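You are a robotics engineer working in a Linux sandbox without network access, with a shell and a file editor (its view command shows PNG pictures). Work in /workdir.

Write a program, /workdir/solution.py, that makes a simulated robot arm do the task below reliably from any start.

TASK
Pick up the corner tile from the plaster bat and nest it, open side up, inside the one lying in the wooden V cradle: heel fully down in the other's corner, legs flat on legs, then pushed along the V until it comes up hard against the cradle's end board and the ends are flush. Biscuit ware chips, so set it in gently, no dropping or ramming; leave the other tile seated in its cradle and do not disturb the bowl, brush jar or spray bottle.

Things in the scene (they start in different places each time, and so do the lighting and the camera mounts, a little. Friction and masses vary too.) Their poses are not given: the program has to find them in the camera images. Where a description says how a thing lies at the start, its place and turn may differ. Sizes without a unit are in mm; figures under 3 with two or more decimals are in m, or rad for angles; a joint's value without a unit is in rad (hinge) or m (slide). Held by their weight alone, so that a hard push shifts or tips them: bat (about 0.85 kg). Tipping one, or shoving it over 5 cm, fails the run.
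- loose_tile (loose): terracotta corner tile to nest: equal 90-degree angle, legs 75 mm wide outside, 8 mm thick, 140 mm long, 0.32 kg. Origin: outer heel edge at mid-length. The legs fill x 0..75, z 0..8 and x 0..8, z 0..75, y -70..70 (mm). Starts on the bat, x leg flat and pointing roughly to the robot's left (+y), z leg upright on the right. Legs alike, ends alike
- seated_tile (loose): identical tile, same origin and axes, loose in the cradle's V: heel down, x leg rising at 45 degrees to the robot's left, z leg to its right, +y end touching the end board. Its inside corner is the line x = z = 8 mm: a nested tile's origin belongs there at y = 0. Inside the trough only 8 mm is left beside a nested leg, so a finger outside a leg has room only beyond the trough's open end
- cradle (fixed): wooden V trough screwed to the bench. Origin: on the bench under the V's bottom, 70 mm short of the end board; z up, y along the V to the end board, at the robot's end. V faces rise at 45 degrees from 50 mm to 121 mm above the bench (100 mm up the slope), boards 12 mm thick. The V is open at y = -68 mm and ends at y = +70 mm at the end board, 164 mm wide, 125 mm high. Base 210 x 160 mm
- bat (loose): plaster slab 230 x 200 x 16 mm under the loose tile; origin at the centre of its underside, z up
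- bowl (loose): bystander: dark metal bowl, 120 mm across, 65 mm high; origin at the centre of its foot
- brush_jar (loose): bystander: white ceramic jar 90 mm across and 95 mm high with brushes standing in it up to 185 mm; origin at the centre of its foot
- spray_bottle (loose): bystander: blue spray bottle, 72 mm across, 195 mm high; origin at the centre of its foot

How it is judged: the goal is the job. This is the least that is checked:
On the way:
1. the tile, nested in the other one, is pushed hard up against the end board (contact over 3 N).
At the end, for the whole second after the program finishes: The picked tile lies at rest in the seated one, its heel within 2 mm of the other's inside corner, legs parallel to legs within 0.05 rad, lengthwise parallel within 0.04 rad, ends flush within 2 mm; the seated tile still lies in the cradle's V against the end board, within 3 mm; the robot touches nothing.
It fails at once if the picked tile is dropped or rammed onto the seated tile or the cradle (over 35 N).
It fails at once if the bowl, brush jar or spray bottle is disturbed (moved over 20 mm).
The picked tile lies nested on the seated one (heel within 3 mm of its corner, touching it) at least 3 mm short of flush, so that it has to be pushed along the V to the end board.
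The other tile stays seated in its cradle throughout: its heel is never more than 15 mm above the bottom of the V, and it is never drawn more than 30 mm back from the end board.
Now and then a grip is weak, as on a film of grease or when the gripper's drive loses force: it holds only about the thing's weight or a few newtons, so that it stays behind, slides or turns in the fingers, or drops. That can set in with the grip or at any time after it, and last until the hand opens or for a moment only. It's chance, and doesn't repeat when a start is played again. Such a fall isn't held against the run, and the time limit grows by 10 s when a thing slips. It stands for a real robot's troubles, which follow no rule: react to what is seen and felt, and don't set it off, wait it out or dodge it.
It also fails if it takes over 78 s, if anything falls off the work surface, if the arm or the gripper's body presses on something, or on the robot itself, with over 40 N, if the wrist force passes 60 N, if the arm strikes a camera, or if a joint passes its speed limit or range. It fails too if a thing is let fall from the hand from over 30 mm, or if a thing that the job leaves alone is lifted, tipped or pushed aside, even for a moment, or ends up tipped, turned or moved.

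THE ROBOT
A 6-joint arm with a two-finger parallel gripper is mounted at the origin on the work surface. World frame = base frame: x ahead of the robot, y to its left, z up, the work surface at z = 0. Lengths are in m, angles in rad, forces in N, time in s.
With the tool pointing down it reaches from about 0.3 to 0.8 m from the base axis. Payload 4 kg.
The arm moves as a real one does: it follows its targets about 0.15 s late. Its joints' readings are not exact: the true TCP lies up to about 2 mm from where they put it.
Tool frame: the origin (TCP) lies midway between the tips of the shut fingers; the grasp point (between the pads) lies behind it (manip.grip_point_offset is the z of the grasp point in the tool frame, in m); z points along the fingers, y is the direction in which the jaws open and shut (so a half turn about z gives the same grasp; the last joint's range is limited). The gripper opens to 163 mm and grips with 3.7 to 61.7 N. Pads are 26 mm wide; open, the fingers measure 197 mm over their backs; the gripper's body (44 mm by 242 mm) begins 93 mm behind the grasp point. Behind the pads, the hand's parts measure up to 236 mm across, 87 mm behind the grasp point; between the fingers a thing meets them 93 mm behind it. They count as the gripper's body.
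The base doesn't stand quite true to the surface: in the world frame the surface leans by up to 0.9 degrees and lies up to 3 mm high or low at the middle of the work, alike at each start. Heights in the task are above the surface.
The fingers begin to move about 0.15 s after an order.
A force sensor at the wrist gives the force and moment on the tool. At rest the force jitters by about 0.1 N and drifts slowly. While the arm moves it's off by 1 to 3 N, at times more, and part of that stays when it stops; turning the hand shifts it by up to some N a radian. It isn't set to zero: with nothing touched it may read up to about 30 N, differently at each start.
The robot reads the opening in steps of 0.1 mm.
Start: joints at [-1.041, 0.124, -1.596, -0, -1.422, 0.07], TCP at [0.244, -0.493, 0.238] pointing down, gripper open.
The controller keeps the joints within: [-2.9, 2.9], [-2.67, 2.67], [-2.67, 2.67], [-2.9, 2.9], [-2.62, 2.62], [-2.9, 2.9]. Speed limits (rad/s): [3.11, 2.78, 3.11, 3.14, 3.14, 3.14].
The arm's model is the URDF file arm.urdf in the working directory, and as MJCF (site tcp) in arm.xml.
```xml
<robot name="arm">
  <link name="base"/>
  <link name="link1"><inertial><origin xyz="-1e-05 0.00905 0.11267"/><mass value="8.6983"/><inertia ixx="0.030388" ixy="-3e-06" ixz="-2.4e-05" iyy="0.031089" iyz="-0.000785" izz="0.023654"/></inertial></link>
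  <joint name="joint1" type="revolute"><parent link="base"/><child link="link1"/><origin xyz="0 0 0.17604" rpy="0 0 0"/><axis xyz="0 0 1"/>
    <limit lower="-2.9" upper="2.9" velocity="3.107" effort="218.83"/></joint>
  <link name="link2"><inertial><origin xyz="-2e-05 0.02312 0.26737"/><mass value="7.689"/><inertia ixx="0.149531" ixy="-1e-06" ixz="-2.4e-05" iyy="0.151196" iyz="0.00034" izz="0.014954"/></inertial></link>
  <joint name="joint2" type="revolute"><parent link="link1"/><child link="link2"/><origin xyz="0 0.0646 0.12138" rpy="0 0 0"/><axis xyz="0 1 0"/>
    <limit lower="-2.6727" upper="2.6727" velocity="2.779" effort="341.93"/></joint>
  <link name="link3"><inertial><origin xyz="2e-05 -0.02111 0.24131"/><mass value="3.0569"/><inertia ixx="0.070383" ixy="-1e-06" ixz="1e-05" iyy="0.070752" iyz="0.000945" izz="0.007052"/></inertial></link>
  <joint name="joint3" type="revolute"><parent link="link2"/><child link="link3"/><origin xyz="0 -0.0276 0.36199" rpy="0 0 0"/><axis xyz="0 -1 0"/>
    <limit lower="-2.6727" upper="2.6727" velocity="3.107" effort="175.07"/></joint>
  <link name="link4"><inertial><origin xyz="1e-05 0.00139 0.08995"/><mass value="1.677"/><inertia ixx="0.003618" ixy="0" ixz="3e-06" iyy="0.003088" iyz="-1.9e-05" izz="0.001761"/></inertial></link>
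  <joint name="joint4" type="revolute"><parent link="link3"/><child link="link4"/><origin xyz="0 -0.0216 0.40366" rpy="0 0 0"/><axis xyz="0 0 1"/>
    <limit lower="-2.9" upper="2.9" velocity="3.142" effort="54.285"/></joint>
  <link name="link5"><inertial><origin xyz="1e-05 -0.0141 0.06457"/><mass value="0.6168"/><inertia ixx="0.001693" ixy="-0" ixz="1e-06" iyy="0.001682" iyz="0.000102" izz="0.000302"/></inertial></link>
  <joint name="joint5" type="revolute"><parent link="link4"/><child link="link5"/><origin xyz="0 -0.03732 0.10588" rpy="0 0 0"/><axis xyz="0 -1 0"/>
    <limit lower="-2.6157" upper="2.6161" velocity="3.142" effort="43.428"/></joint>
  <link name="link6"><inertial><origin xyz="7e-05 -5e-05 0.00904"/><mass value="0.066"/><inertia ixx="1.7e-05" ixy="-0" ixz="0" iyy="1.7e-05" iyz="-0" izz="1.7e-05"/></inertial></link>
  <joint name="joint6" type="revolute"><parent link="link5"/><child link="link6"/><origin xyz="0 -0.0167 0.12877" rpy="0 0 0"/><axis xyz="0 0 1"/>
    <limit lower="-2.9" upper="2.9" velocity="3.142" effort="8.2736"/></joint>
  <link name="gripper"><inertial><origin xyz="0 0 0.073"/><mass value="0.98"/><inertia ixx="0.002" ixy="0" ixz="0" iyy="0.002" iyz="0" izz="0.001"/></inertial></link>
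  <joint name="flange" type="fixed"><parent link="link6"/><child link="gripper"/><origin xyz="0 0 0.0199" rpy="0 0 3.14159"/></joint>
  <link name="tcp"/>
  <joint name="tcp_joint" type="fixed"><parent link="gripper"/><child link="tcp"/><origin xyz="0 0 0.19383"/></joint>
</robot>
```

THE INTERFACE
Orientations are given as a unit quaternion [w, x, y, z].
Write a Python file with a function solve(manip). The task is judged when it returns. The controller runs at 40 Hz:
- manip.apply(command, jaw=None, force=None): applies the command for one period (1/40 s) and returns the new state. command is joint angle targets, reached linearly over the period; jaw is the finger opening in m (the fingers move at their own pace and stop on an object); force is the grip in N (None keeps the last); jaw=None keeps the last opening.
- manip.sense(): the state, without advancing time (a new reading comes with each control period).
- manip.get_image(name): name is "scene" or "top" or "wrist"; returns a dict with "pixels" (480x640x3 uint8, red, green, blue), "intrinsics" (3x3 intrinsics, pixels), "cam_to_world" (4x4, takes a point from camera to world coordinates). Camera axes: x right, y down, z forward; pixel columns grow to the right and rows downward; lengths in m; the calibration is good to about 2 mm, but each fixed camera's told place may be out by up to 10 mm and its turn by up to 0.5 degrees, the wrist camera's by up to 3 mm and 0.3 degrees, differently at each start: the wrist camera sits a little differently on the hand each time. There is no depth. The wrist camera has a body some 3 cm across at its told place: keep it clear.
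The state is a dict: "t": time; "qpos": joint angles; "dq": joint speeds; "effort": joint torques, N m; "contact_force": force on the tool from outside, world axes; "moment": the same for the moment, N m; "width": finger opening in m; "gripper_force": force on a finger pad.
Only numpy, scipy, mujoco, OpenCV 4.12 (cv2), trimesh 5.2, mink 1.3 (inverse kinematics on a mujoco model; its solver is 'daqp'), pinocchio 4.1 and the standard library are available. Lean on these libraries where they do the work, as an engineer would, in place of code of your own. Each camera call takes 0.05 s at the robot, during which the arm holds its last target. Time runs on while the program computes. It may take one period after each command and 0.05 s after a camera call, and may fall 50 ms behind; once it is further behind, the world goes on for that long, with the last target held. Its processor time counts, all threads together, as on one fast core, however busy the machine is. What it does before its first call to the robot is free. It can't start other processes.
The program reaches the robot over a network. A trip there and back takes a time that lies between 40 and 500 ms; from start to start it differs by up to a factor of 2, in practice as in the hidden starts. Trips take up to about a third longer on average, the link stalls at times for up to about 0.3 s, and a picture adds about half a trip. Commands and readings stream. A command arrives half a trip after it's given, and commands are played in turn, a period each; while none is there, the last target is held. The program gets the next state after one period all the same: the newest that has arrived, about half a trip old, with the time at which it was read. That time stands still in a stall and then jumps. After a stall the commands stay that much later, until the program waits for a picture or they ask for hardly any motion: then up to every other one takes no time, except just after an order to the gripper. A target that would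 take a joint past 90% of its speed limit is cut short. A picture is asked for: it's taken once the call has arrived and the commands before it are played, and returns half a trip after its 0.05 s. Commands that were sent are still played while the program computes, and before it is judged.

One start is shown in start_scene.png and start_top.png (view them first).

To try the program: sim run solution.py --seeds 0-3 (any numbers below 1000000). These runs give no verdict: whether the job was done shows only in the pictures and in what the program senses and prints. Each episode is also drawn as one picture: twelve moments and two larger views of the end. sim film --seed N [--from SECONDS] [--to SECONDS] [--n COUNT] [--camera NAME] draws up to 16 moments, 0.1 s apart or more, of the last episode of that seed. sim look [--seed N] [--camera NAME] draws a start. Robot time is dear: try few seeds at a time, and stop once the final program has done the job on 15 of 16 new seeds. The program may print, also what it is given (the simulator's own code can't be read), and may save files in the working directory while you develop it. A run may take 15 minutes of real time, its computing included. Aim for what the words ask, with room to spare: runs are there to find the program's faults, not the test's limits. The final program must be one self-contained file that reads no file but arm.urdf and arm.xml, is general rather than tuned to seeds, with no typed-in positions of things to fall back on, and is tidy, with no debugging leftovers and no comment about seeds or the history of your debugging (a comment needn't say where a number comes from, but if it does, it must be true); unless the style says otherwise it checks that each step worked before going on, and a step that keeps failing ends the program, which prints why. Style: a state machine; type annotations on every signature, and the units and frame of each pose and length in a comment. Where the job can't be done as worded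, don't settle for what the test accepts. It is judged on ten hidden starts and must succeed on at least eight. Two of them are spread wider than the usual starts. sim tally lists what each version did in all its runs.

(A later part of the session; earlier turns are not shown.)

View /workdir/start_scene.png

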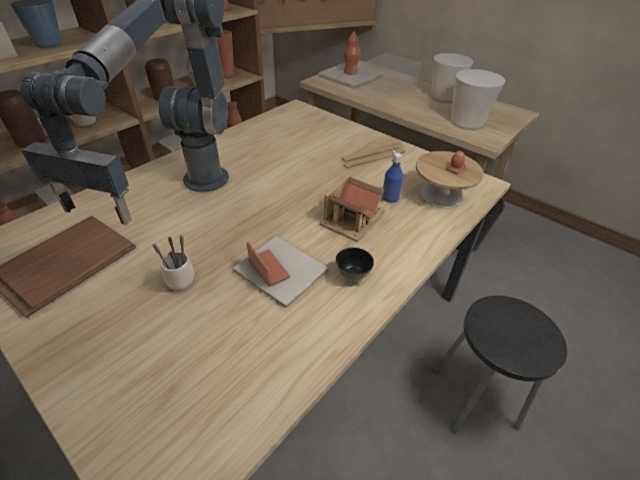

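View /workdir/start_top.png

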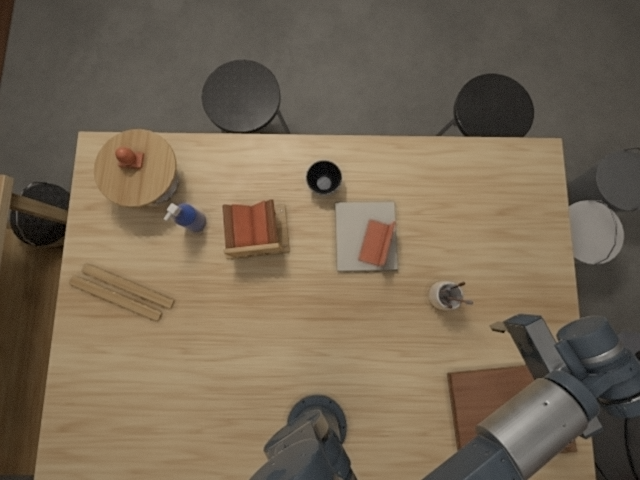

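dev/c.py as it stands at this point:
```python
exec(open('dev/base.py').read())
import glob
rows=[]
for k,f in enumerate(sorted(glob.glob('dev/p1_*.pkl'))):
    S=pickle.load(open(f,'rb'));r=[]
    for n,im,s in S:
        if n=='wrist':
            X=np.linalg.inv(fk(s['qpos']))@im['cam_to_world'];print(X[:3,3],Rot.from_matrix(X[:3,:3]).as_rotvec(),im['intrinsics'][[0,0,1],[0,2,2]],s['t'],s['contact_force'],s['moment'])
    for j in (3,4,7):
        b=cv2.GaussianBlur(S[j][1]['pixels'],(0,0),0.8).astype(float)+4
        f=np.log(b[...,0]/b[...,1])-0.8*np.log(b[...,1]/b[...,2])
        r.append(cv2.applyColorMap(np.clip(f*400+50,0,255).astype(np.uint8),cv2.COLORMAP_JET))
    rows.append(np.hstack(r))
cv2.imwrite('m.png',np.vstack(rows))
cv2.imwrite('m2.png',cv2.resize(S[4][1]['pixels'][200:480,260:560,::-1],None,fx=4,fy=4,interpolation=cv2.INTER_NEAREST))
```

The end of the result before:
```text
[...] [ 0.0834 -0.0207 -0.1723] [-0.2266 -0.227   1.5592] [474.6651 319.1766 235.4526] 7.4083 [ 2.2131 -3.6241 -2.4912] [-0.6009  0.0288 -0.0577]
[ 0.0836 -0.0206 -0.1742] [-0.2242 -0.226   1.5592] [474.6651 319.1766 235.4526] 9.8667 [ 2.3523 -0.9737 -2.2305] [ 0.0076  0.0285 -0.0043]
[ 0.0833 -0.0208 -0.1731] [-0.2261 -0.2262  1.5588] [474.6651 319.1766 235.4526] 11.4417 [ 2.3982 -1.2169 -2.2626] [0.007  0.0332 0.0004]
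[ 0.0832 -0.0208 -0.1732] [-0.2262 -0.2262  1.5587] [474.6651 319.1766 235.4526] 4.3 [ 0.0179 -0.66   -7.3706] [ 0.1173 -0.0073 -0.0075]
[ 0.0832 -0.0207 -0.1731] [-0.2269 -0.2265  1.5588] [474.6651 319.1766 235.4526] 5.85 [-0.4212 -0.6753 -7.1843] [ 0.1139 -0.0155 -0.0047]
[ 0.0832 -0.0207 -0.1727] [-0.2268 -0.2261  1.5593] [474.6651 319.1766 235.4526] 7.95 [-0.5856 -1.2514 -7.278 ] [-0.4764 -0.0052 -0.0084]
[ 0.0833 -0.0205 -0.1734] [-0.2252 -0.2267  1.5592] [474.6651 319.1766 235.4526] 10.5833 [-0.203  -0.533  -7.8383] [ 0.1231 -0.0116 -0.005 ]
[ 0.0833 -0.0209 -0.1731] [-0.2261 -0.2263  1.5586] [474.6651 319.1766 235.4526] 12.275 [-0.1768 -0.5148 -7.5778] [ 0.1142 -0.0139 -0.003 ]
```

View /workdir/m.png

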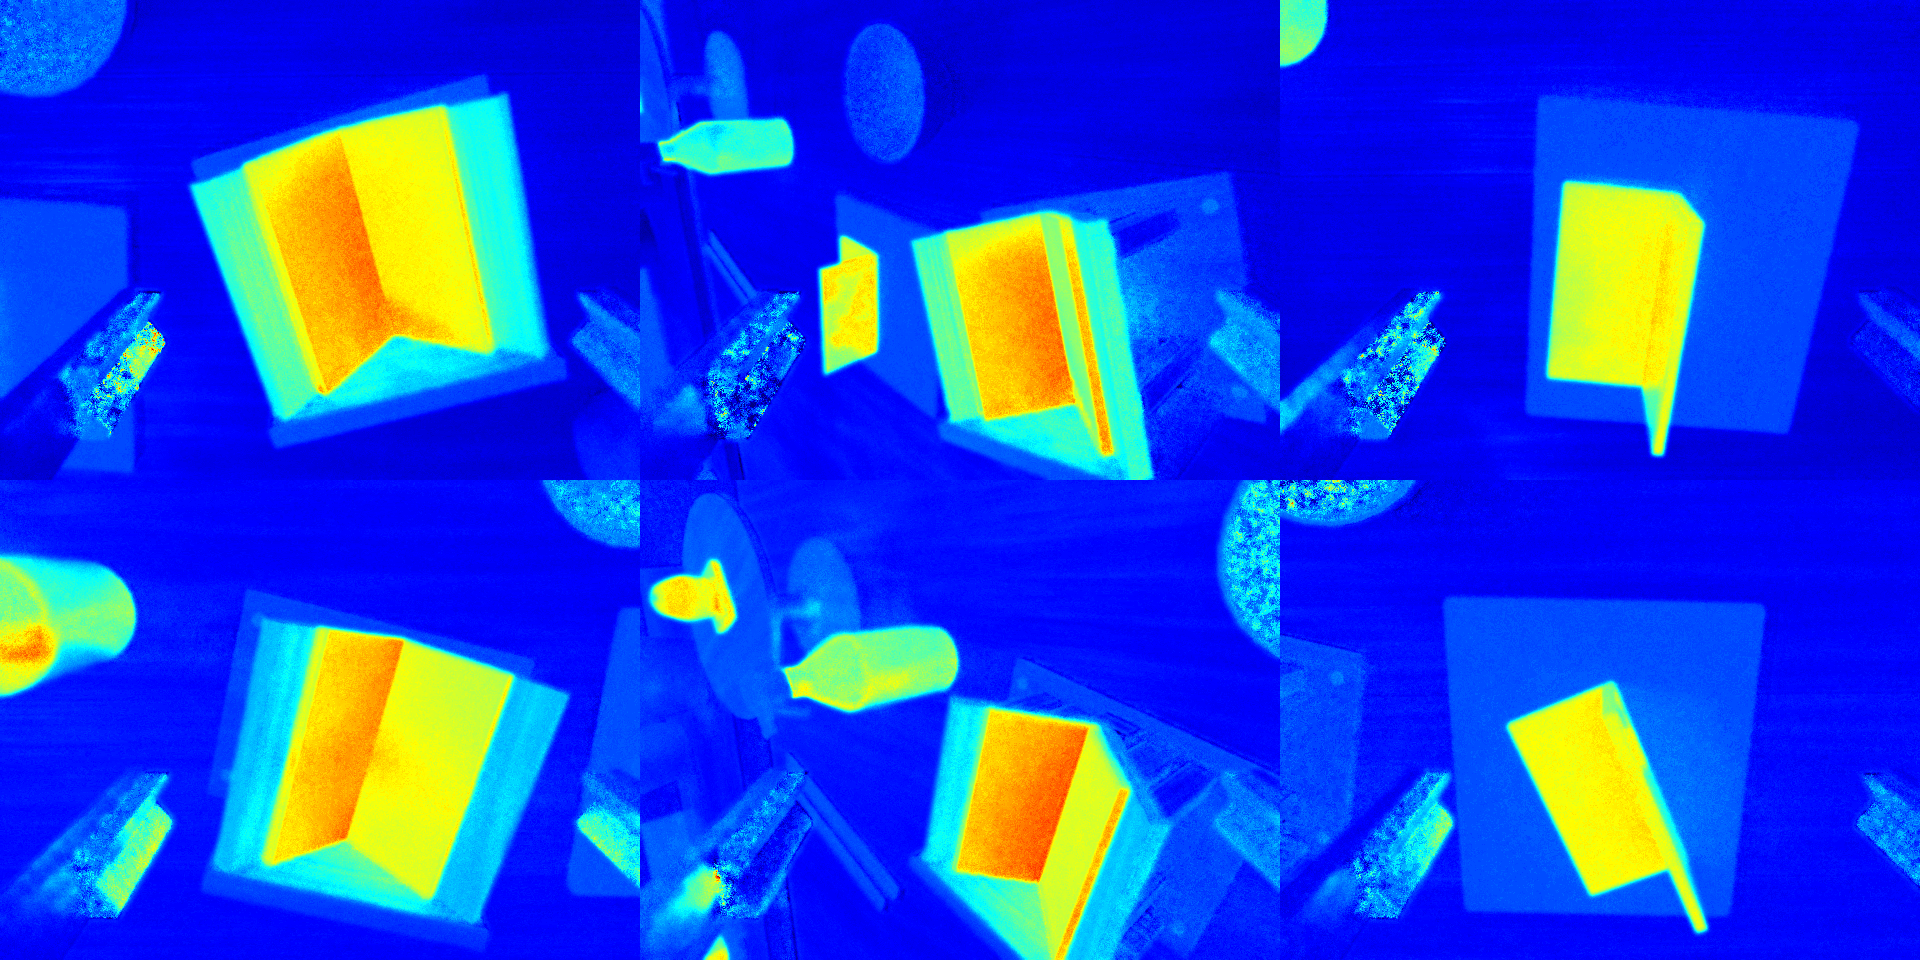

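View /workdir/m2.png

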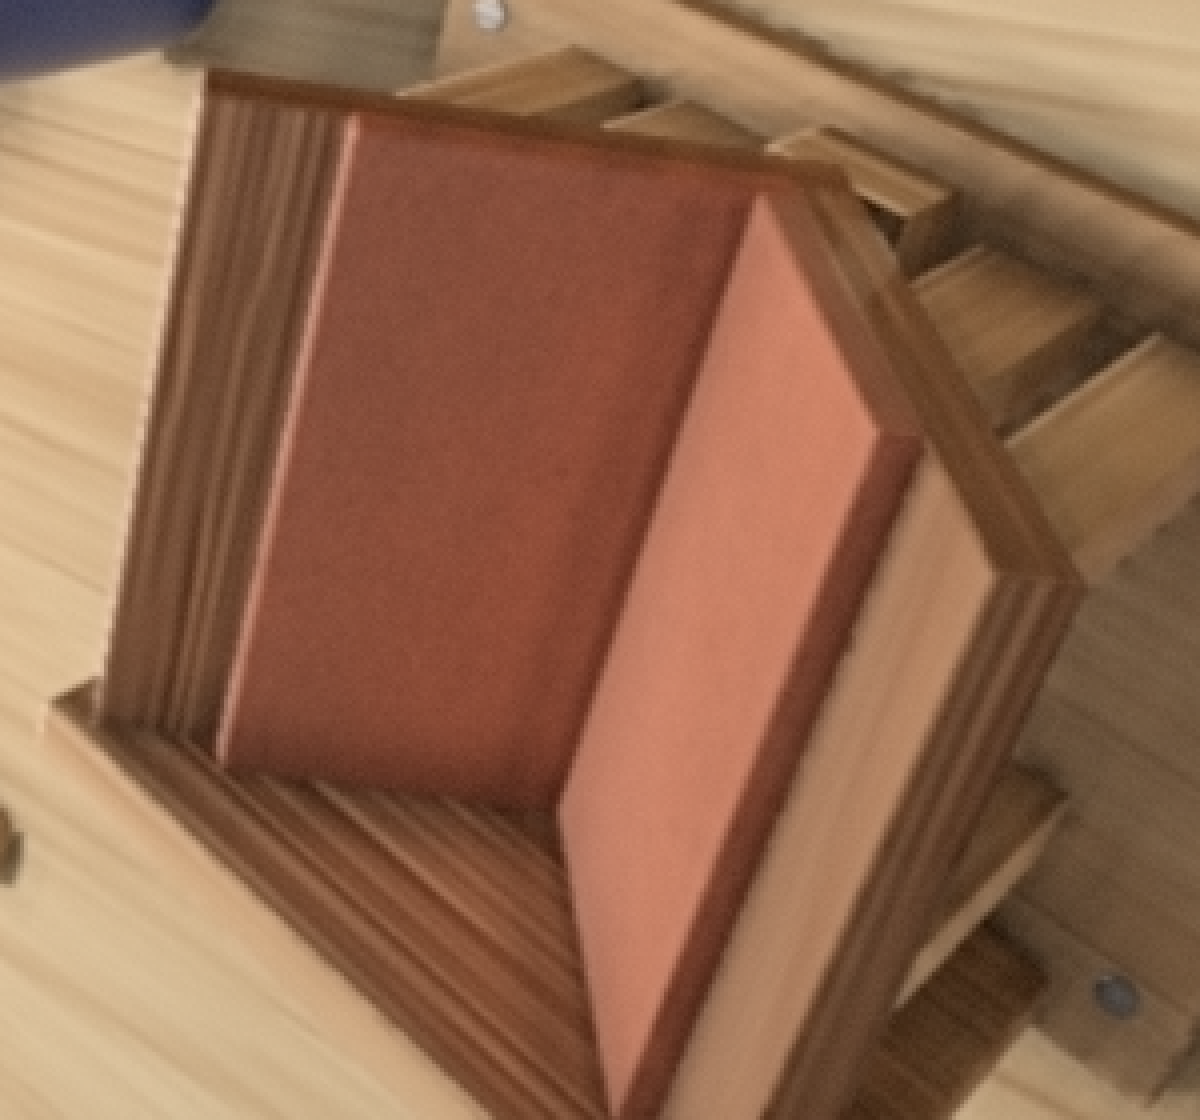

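```bash
cd /workdir; cat > dev/vis.py <<'E'
from __future__ import annotations

import enum
import itertools
from collections import deque
from collections.abc import Callable, Iterable, Sequence
from dataclasses import dataclass
from typing import Any

import cv2
import mink
import mujoco
import numpy as np
from scipy.optimize import least_squares
from scipy.spatial.transform import Rotation

cv2.setNumThreads(1)

Array = np.ndarray
Pose = np.ndarray  # 4x4 rigid transform, translation in m

# ---------------------------------------------------------------- geometry


def pose(xyz: Sequence[float] | Array = (0, 0, 0), rotvec: Sequence[float] | Array = (0, 0, 0)) -> Pose:
    """Transform from a translation (m) and a rotation vector (rad), both in the parent frame."""
    out = np.eye(4)
    out[:3, :3] = Rotation.from_rotvec(rotvec).as_matrix()
    out[:3, 3] = xyz
    return out


def carry(frame: Pose, points: Sequence[float] | Array) -> Array:
    """Points (m) given in `frame`, expressed in its parent frame."""
    return np.asarray(points) @ frame[:3, :3].T + frame[:3, 3]


def turn_of(frame: Pose) -> Array:
    """Rotation vector (rad) of a transform."""
    return Rotation.from_matrix(frame[:3, :3]).as_rotvec()


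def box(x: tuple[float, float], y: tuple[float, float], z: tuple[float, float]) -> Array:
    """The eight corners (m) of a box; the first is the lowest and the last the highest."""
    return np.array(list(itertools.product(x, y, z)))


inv = np.linalg.inv
norm = np.linalg.norm

# Tile frame (m): origin on the outer heel edge at mid-length, legs along +x and +z.
LEG, THICK, HALF = 0.075, 0.008, 0.070
TILE_BOXES = (box((0, LEG), (-HALF, HALF), (0, THICK)), box((0, THICK), (-HALF, HALF), (0, LEG)))
TILE_CORNERS = np.vstack(TILE_BOXES)
TILE_CENTRE = np.array([0.0217, 0.0, 0.0217])  # centre of mass
SWAP_LEGS = pose(rotvec=np.pi * np.array([1, 0, 1]) / np.sqrt(2))  # maps the tile onto itself
BAT_TOP = 0.016  # m above the bench
# Cradle frame (m): origin on the bench under the V, y towards the end board, z up.
SEATED_IN_CRADLE = pose((0, 0, 0.050), (0, -np.pi / 4, 0))
END_BOARD = box((-0.082, 0.082), (0.0705, 0.082), (0, 0.125))
# Seated tile's frame (m).
V_BOARDS = (box((-0.012, 0.1), (-0.068, HALF), (-0.012, -0.0005)),
            box((-0.012, -0.0005), (-0.068, HALF), (-0.012, 0.1)))
# Tool frame (m): z along the fingers, y along the jaws' travel, the camera on the +x side.
FINGER_THICK, PAD_HALF = 0.017, 0.013

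Solid = tuple[Pose, Array]  # a box: its frame in the world, and its corners (m) in that frame


def tile_solids(tile: Pose) -> list[Solid]:
    """The legs of a tile (world pose)."""
    return [(tile, leg) for leg in TILE_BOXES]


def cradle_solids(seated: Pose) -> list[Solid]:
    """The boards of the cradle under the seated tile (world pose)."""
    return [(seated, board) for board in V_BOARDS] + [(seated @ inv(SEATED_IN_CRADLE), END_BOARD)]


def finger_solids(tool: Pose, width: float) -> list[Solid]:
    """The fingers, a little oversize, for a tool pose (world) and an opening (m)."""
    near, far = width / 2 - 0.002, width / 2 + FINGER_THICK + 0.003
    return [(tool, box((-0.016, 0.016), span, (-0.11, 0.003))) for span in ((near, far), (-far, -near))]


def tile_edges() -> tuple[Array, Array, Array]:
    """Points along the tile's edges (m, tile frame), their tangents and their two faces' normals."""
    section = np.array([(0, 0, 0), (LEG, 0, 0), (LEG, 0, THICK), (THICK, 0, THICK), (THICK, 0, LEG), (0, 0, LEG)])
    along = np.array([0.0, 1.0, 0.0])
    sides = np.roll(section, -1, axis=0) - section
    normals = np.cross(along, sides / norm(sides, axis=1, keepdims=True))
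    edges = []
    for i, corner in enumerate(section):
        edges.append((corner - HALF * along, 2 * HALF * along, normals[i - 1], normals[i]))
        edges += [(corner + end * HALF * along, sides[i], normals[i], end * along) for end in (-1, 1)]
    rows = []
    for start, span, face_a, face_b in edges:
        count = max(1, int(norm(span) / 0.005))
        rows += [(start + span * (k + 1) / (count + 1), span / norm(span), face_a, face_b) for k in range(count)]
    table = np.array(rows)
    return table[:, 0], table[:, 1], table[:, 2:]


EDGE_POINTS, EDGE_TANGENTS, EDGE_FACES = tile_edges()

# ---------------------------------------------------------------- vision


class View:
    """One picture with its calibration and its map of terracotta colour."""

    def __init__(self, image: dict[str, Array], blockers: Sequence[Solid] = ()) -> None:
        self.camera: Pose = np.array(image["cam_to_world"])  # world
        self.lens = np.array(image["intrinsics"])  # px
        self.blockers = list(blockers)
        self.rgb = cv2.GaussianBlur(image["pixels"].astype(np.float32), (0, 0), 0.7)
        red, green, blue = cv2.split(cv2.log(self.rgb + 4))
        # Log colour ratios hardly change with the shading.
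        self.redness = (red - green) - 0.7 * np.maximum(green - blue, 0)
        self.redness *= np.clip((self.rgb[..., 0] - 20) / 25, 0, 1)

    def project(self, points: Array) -> Array:
        """Pixels of world points (m)."""
        local = (points - self.camera[:3, 3]) @ self.camera[:3, :3]
        return (local / np.maximum(local[:, 2:], 0.01)) @ self.lens[:2].T

    def at_height(self, pixel: Array, height: float) -> Array:
        """World point (m) seen at a pixel, given its world z (m)."""
        ray = self.camera[:3, :3] @ np.linalg.solve(self.lens, [pixel[0], pixel[1], 1.0])
        return self.camera[:3, 3] + ray * (height - self.camera[2, 3]) / ray[2]

    def hidden(self, points: Array, solids: Iterable[Solid]) -> Array:
        """Which world points (m) lie behind any of the solids."""
        out = np.zeros(len(points), bool)
        for frame, corners in solids:
            back = inv(frame)
            eye = carry(back, self.camera[:3, 3])
            rays = carry(back, points) - eye + 1e-12
            low, high = (corners[0] + 1e-4 - eye) / rays, (corners[-1] - 1e-4 - eye) / rays
            enter, leave = np.minimum(low, high).max(1), np.maximum(low, high).min(1)
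            out |= (enter < leave) & (enter < 1) & (leave > 0)
        return out

    def outline(self, solids: Iterable[Solid], shrink: int) -> Array:
        """Mask of the solids in the picture shrunk by a whole factor."""
        mask = np.zeros((self.rgb.shape[0] // shrink, self.rgb.shape[1] // shrink), np.uint8)
        for frame, corners in solids:
            pixels = (self.project(carry(frame, corners)) + 0.5) / shrink - 0.5
            cv2.fillConvexPoly(mask, cv2.convexHull(np.int32(pixels * 8)), 1, shift=3)
        return mask

    def evidence(self, shrink: int, ignore: Sequence[Solid] = ()) -> Array:
        """Per pixel of the shrunk picture: +1 for terracotta, -1 for anything else, 0 if ignored."""
        small = cv2.resize(self.redness, None, fx=1 / shrink, fy=1 / shrink, interpolation=cv2.INTER_AREA)
        out = np.clip((small - np.median(small) - 0.27) / 0.08, -1, 1)
        out[self.outline([*self.blockers, *ignore], shrink) > 0] = 0
        return out

    def match_edges(self, tile: Pose, reach: int, solids: Sequence[Solid], by_colour: bool) -> tuple[Array, ...]:
        """Search `reach` px to either side of each visible edge point of a tile (world pose).

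        Returns the points (m, tile frame), the pixels found, the search directions and the weights.
        With `by_colour` only the outline is used, and only where the terracotta colour ends.
        """
        points = carry(tile, EDGE_POINTS)
        sight = self.camera[:3, 3] - points
        faces = EDGE_FACES @ tile[:3, :3].T
        facing = np.einsum("nfk,nk->nf", faces, sight / norm(sight, axis=1, keepdims=True))
        pixels = self.project(points)
        tangent = self.project(points + 1e-3 * EDGE_TANGENTS @ tile[:3, :3].T) - pixels
        tangent /= norm(tangent, axis=1, keepdims=True) + 1e-9
        across = tangent[:, ::-1] * [1, -1]
        outward = self.project(points + 1e-3 * faces.sum(1)) - pixels
        across *= np.where((outward * across).sum(1) < 0, -1, 1)[:, None]
        keep = (facing.max(1) > 0) & (pixels > 4).all(1) & (pixels < np.array(self.rgb.shape[1::-1]) - 5).all(1)
        keep &= ~self.hidden(points, [*tile_solids(tile), *self.blockers, *solids])
        if by_colour:
            keep &= (facing.min(1) < 0) & ~self.hidden(points + 1e-3 * faces.sum(1) - 2 * sight, tile_solids(tile))
        if not keep.any():
            return np.zeros((0, 3)), np.zeros((0, 2)), np.zeros((0, 2)), np.zeros(0)
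        pixels, across, tangent = pixels[keep], across[keep], tangent[keep]
        steps = np.arange(-reach - 1, reach + 1.1, 0.5)
        line = pixels[:, None] + steps[:, None] * across[:, None]
        source = self.redness if by_colour else self.rgb
        profile = np.mean([cv2.remap(source, np.float32(line + side * tangent[:, None]), None, cv2.INTER_LINEAR,
                                     borderMode=cv2.BORDER_REPLICATE) for side in (-3, -1.5, 0, 1.5, 3)], axis=0)
        fall = profile[:, :-2] - profile[:, 2:]
        strength = np.maximum(fall, 0) / 0.04 if by_colour else norm(fall, axis=2) / 10
        steps = steps[1:-1]
        best = (strength * np.exp(-0.5 * (steps / reach) ** 2))[:, 1:-1].argmax(1) + 1
        rows = np.arange(len(best))
        before, peak, after = (strength[rows, best + k] for k in (-1, 0, 1))
        offset = steps[best] + 0.25 * np.clip((before - after) / np.minimum(before - 2 * peak + after, -1e-6), -2, 2)
        weight = np.clip(peak - 0.25, 0, 1) * (np.abs(offset) < reach)
        return EDGE_POINTS[keep], pixels + offset[:, None] * across, across, weight


def refine(views: Sequence[View], guess: Pose, spread: Sequence[float], solids: Callable[[Pose], list[Solid]],
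           reaches: Sequence[int] = (14, 8, 4)) -> tuple[Pose, float]:
    """Fit a tile's world pose to its edges; also returns the share of edge points that agree.

    `spread` is how far the guess is trusted: along (m) and about (rad) the world axes.
    `solids` gives whatever else may hide the tile, for a pose of the tile.
    """
    pivot = carry(guess, TILE_CENTRE)
    centred = pose(-pivot) @ guess

    def moved(step: Array) -> Pose:
        return pose(pivot + step[:3], step[3:]) @ centred

    def misses(step: Array, matches: list[tuple[Array, ...]]) -> Array:
        tile = moved(step)
        return np.concatenate([((view.project(carry(tile, points)) - found) * across).sum(1)
                               for view, (points, found, across, _) in zip(views, matches)])

    def cost(step: Array, matches: list[tuple[Array, ...]], weight: Array, scale: float) -> Array:
        robust = np.arcsinh(misses(step, matches) / scale * 2) / 2
        return np.concatenate([weight * np.tanh(robust), 1.5 * step / spread])

    step, agree = np.zeros(6), 0.0
    for reach, by_colour in [(r, True) for r in reaches] + [(3, False), (2, False)]:
        matches = [view.match_edges(moved(step), reach, solids(moved(step)), by_colour) for view in views]
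        weight = np.concatenate([match[3] for match in matches])
        if np.count_nonzero(weight) < 12:
            return guess, 0.0
        step = least_squares(cost, step, args=(matches, np.sqrt(weight), reach / 2.5), method="lm",
                             x_scale=[1, 1, 1, 15, 15, 15], ftol=1e-3, max_nfev=60).x
        agree = float(np.mean((np.abs(misses(step, matches)) < 1) & (weight > 0)))
    return moved(step), agree


def search(view: View, guesses: Iterable[Pose], radius: float, shrink: int,
           ignore: Sequence[Solid] = ()) -> list[tuple[float, Pose]]:
    """Slide each guess (world pose) level by up to `radius` (m) to where it covers most terracotta.

    Returns (score, pose), best first; the score is the net terracotta area covered, in px.
    """
    margin = 48
    evidence = cv2.copyMakeBorder(view.evidence(shrink, ignore), *[margin] * 4, cv2.BORDER_CONSTANT, value=-0.1)
    found = []
    for guess in guesses:
        centre = carry(guess, TILE_CENTRE)
        reach = int(min(margin, radius * view.lens[0, 0] / norm(centre - view.camera[:3, 3]) / shrink + 1))
        mask = view.outline(tile_solids(guess), shrink)
        x, y, w, h = cv2.boundingRect(mask)
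        if w == 0:
            continue
        window = evidence[margin + y - reach:margin + y + h + reach, margin + x - reach:margin + x + w + reach]
        scores = cv2.matchTemplate(window, np.float32(mask[y:y + h, x:x + w]), cv2.TM_CCORR)
        _, score, _, where = cv2.minMaxLoc(scores)
        pixel = view.project(centre[None])[0] + shrink * (np.array(where) - reach)
        found.append((score * shrink ** 2, pose(view.at_height(pixel, centre[2]) - centre) @ guess))
    return sorted(found, key=lambda item: -item[0])


def spun(tile: Pose, angles: Iterable[float]) -> list[Pose]:
    """A tile's world pose turned about the vertical through its centre by each angle (rad)."""
    centre = carry(tile, TILE_CENTRE)
    return [pose(centre, (0, 0, angle)) @ pose(-centre) @ tile for angle in angles]
E
cat > dev/draw.py <<'E'
def draw(view,tiles,solids=(),z=2):
    im=cv2.resize(np.clip(view.rgb[...,::-1],0,255).astype(np.uint8),None,fx=z,fy=z,interpolation=cv2.INTER_CUBIC)
    for T in tiles:
        P=carry(T,EDGE_POINTS);h=view.hidden(P,[*tile_solids(T),*view.blockers,*solids])
        for p in view.project(P[~h]): cv2.circle(im,tuple(np.int32(((p+.5)*z-.5)*16).tolist()),20,(0,255,0),-1,cv2.LINE_AA,4)
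    return im
E
cat > dev/t1.py <<'E'
exec(open('dev/base.py').read()); exec(open('dev/vis.py').read()); exec(open('dev/draw.py').read())
import glob,time
C0=[([0.5066,0.1639],[0.615,-0.1559]),([0.5661,-0.0835],[0.6267,0.2032])]
def show(n,T,a=0,base=np.eye(4)):
    X=T@inv(base);print(n,T[:3,3]*1000,Rotation.from_matrix(X[:3,:3]).as_euler('xyz'),round(a,2))
for k,f in enumerate(sorted(glob.glob('dev/p1_*.pkl'))):
    S=pickle.load(open(f,'rb'))
    V=[View(im,finger_solids(fk(s['qpos']),s['width']) if n=='wrist' else ()) for n,im,s in S]
    ims=[]
    for name,c,base,idx,sol in (('loose',C0[k][0],pose((0,0,BAT_TOP)),(6,7),lambda T:[]),('seated',C0[k][1],SEATED_IN_CRADLE,(2,3,4),cradle_solids)):
        t=time.process_time()
        g=pose((*c,0),(0,0,np.pi/2))@base
        sc,g=search(V[0],spun(g,np.arange(-.8,.81,.08)),.05,1)[0];show(name+' top',g,sc,base);print(time.process_time()-t)
        for i in idx:
            t=time.process_time()
            sc,g2=search(V[i],spun(g,np.arange(-.2,.21,.05)),.03,4)[0];show(' search',g2,sc,base)
            T,a=refine([V[i]],g2,[.02,.02,.01,.012,.012,.1],sol);show('   fit',T,a,base)
            T2,a=refine([V[i]],T,[.02,.02,.02,.1,.1,.1],sol,(4,));show('   free',T2,a,base);print(time.process_time()-t)
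            ims.append(draw(V[i],[T],sol(T))[100:960,300:1200])
        T,a=refine([V[i] for i in idx],T,[.02,.02,.02,.1,.1,.1],sol,(8,4));show('   all',T,a,base)
    cv2.imwrite(f'm{k}.png',np.vstack([np.hstack(ims[:2]),np.hstack(ims[3:5])]))
E
python dev/t1.py
```

View /workdir/m0.png

```text
loose top [510.2059 134.3524  16.    ] [0.     0.     1.4908] 229.52
0.015582023999999972
 search [513.3898 118.6901  16.    ] [0.     0.     1.4908] 6825.9
   fit [509.7483 121.4212  11.3193] [-0.0043 -0.0097  1.466 ] 0.84
   free [509.7151 121.5914   9.7405] [ 0.0203 -0.018   1.4646] 0.82
0.03512245600000008
 search [510.2161 119.1313  16.    ] [0.     0.     1.4908] 7959.32
   fit [510.1866 120.7931  13.025 ] [-0.004  -0.0022  1.4642] 0.75
   free [510.2089 120.8066  13.0419] [-0.0048 -0.0027  1.4642] 0.78
0.03324234599999998
   all [509.8197 120.9993  11.8261] [ 0.0006 -0.0074  1.4641] 0.76
seated top [ 615.2769 -149.4639   50.    ] [0.     0.     1.8108] 810.79
0.014698123999999924
 search [ 612.2033 -164.367    50.    ] [0.     0.     1.8608] 19887.22
   fit [ 612.7609 -165.2959   49.2547] [-0.0016 -0.0054  1.8501] 0.72
   free [ 612.7863 -165.2306   49.2654] [-0.0024 -0.0068  1.8502] 0.72
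0.03371044700000003
 search [ 612.8366 -165.8066   50.    ] [0.     0.     1.8108] 30257.63
   fit [ 613.2088 -165.5874   49.3438] [-0.0044 -0.006   1.8495] 0.68
   free [ 613.2522 -165.5104   49.3536] [-0.0079 -0.0074  1.8493] 0.69
0.03640230599999983
 search [ 612.1482 -166.5194   50.    ] [0.     0.     1.8608] 15502.93
   fit [ 611.9658 -162.3439   46.0459] [-0.0088  0.0026  1.8507] 0.8
   free [ 612.1063 -162.3358   46.0686] [-0.013   0.0029  1.8475] 0.8
0.031497259
   all [ 613.21   -165.6175   49.292 ] [-0.0123  0.0019  1.8482] 0.67
loose top [ 583.7901 -119.2417   16.    ] [0.     0.     1.8908] 196.42
0.013916114000000146
 search [ 572.9913 -115.6465   16.    ] [0.     0.     1.9908] 4364.0
   fit [ 570.8431 -118.1293   15.9646] [0.0013 0.0235 1.9682] 0.8
   free [ 570.7039 -118.2858   16.352 ] [0.0389 0.0298 1.969 ] 0.86
0.03372947700000006
 search [ 569.1338 -118.7177   16.    ] [0.     0.     1.9908] 3899.56
   fit [ 570.1593 -118.6059   13.2123] [0.0054 0.0042 1.9661] 0.8
   free [ 569.9676 -118.5639   12.6908] [0.0101 0.0031 1.9666] 0.84
0.028571338999999973
   all [ 570.04   -118.4654   12.8992] [0.0096 0.0029 1.9664] 0.71
seated top [626.9031 193.5576  50.    ] [0.     0.     1.2508] 442.26
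0.014873963999999962
 search [602.0001 193.0014  50.    ] [0.     0.     1.3508] 11113.49
   fit [604.8736 189.0947  46.2546] [-0.0024  0.0005  1.3347] 0.91
   free [604.9115 189.0936  46.2818] [-0.0043  0.0004  1.3348] 0.9
0.032435168000000125
 search [601.9285 192.7661  50.    ] [0.     0.     1.3008] 14274.87
   fit [605.2    189.3165  46.4433] [-0.0028  0.0007  1.3347] 0.81
   free [605.2274 189.312   46.4625] [-0.0037  0.0007  1.3348] 0.81
0.03168914799999989
 search [603.2361 192.1122  50.    ] [0.     0.     1.3508] 12312.22
   fit [604.255  193.4503  43.0678] [-0.0006  0.0005  1.3353] 0.72
   free [604.1162 193.6064  42.8027] [-0.0002  0.0002  1.3347] 0.73
0.0342260270000001
   all [605.5732 189.1049  47.7471] [-0.0073  0.0175  1.3378] 0.61
```

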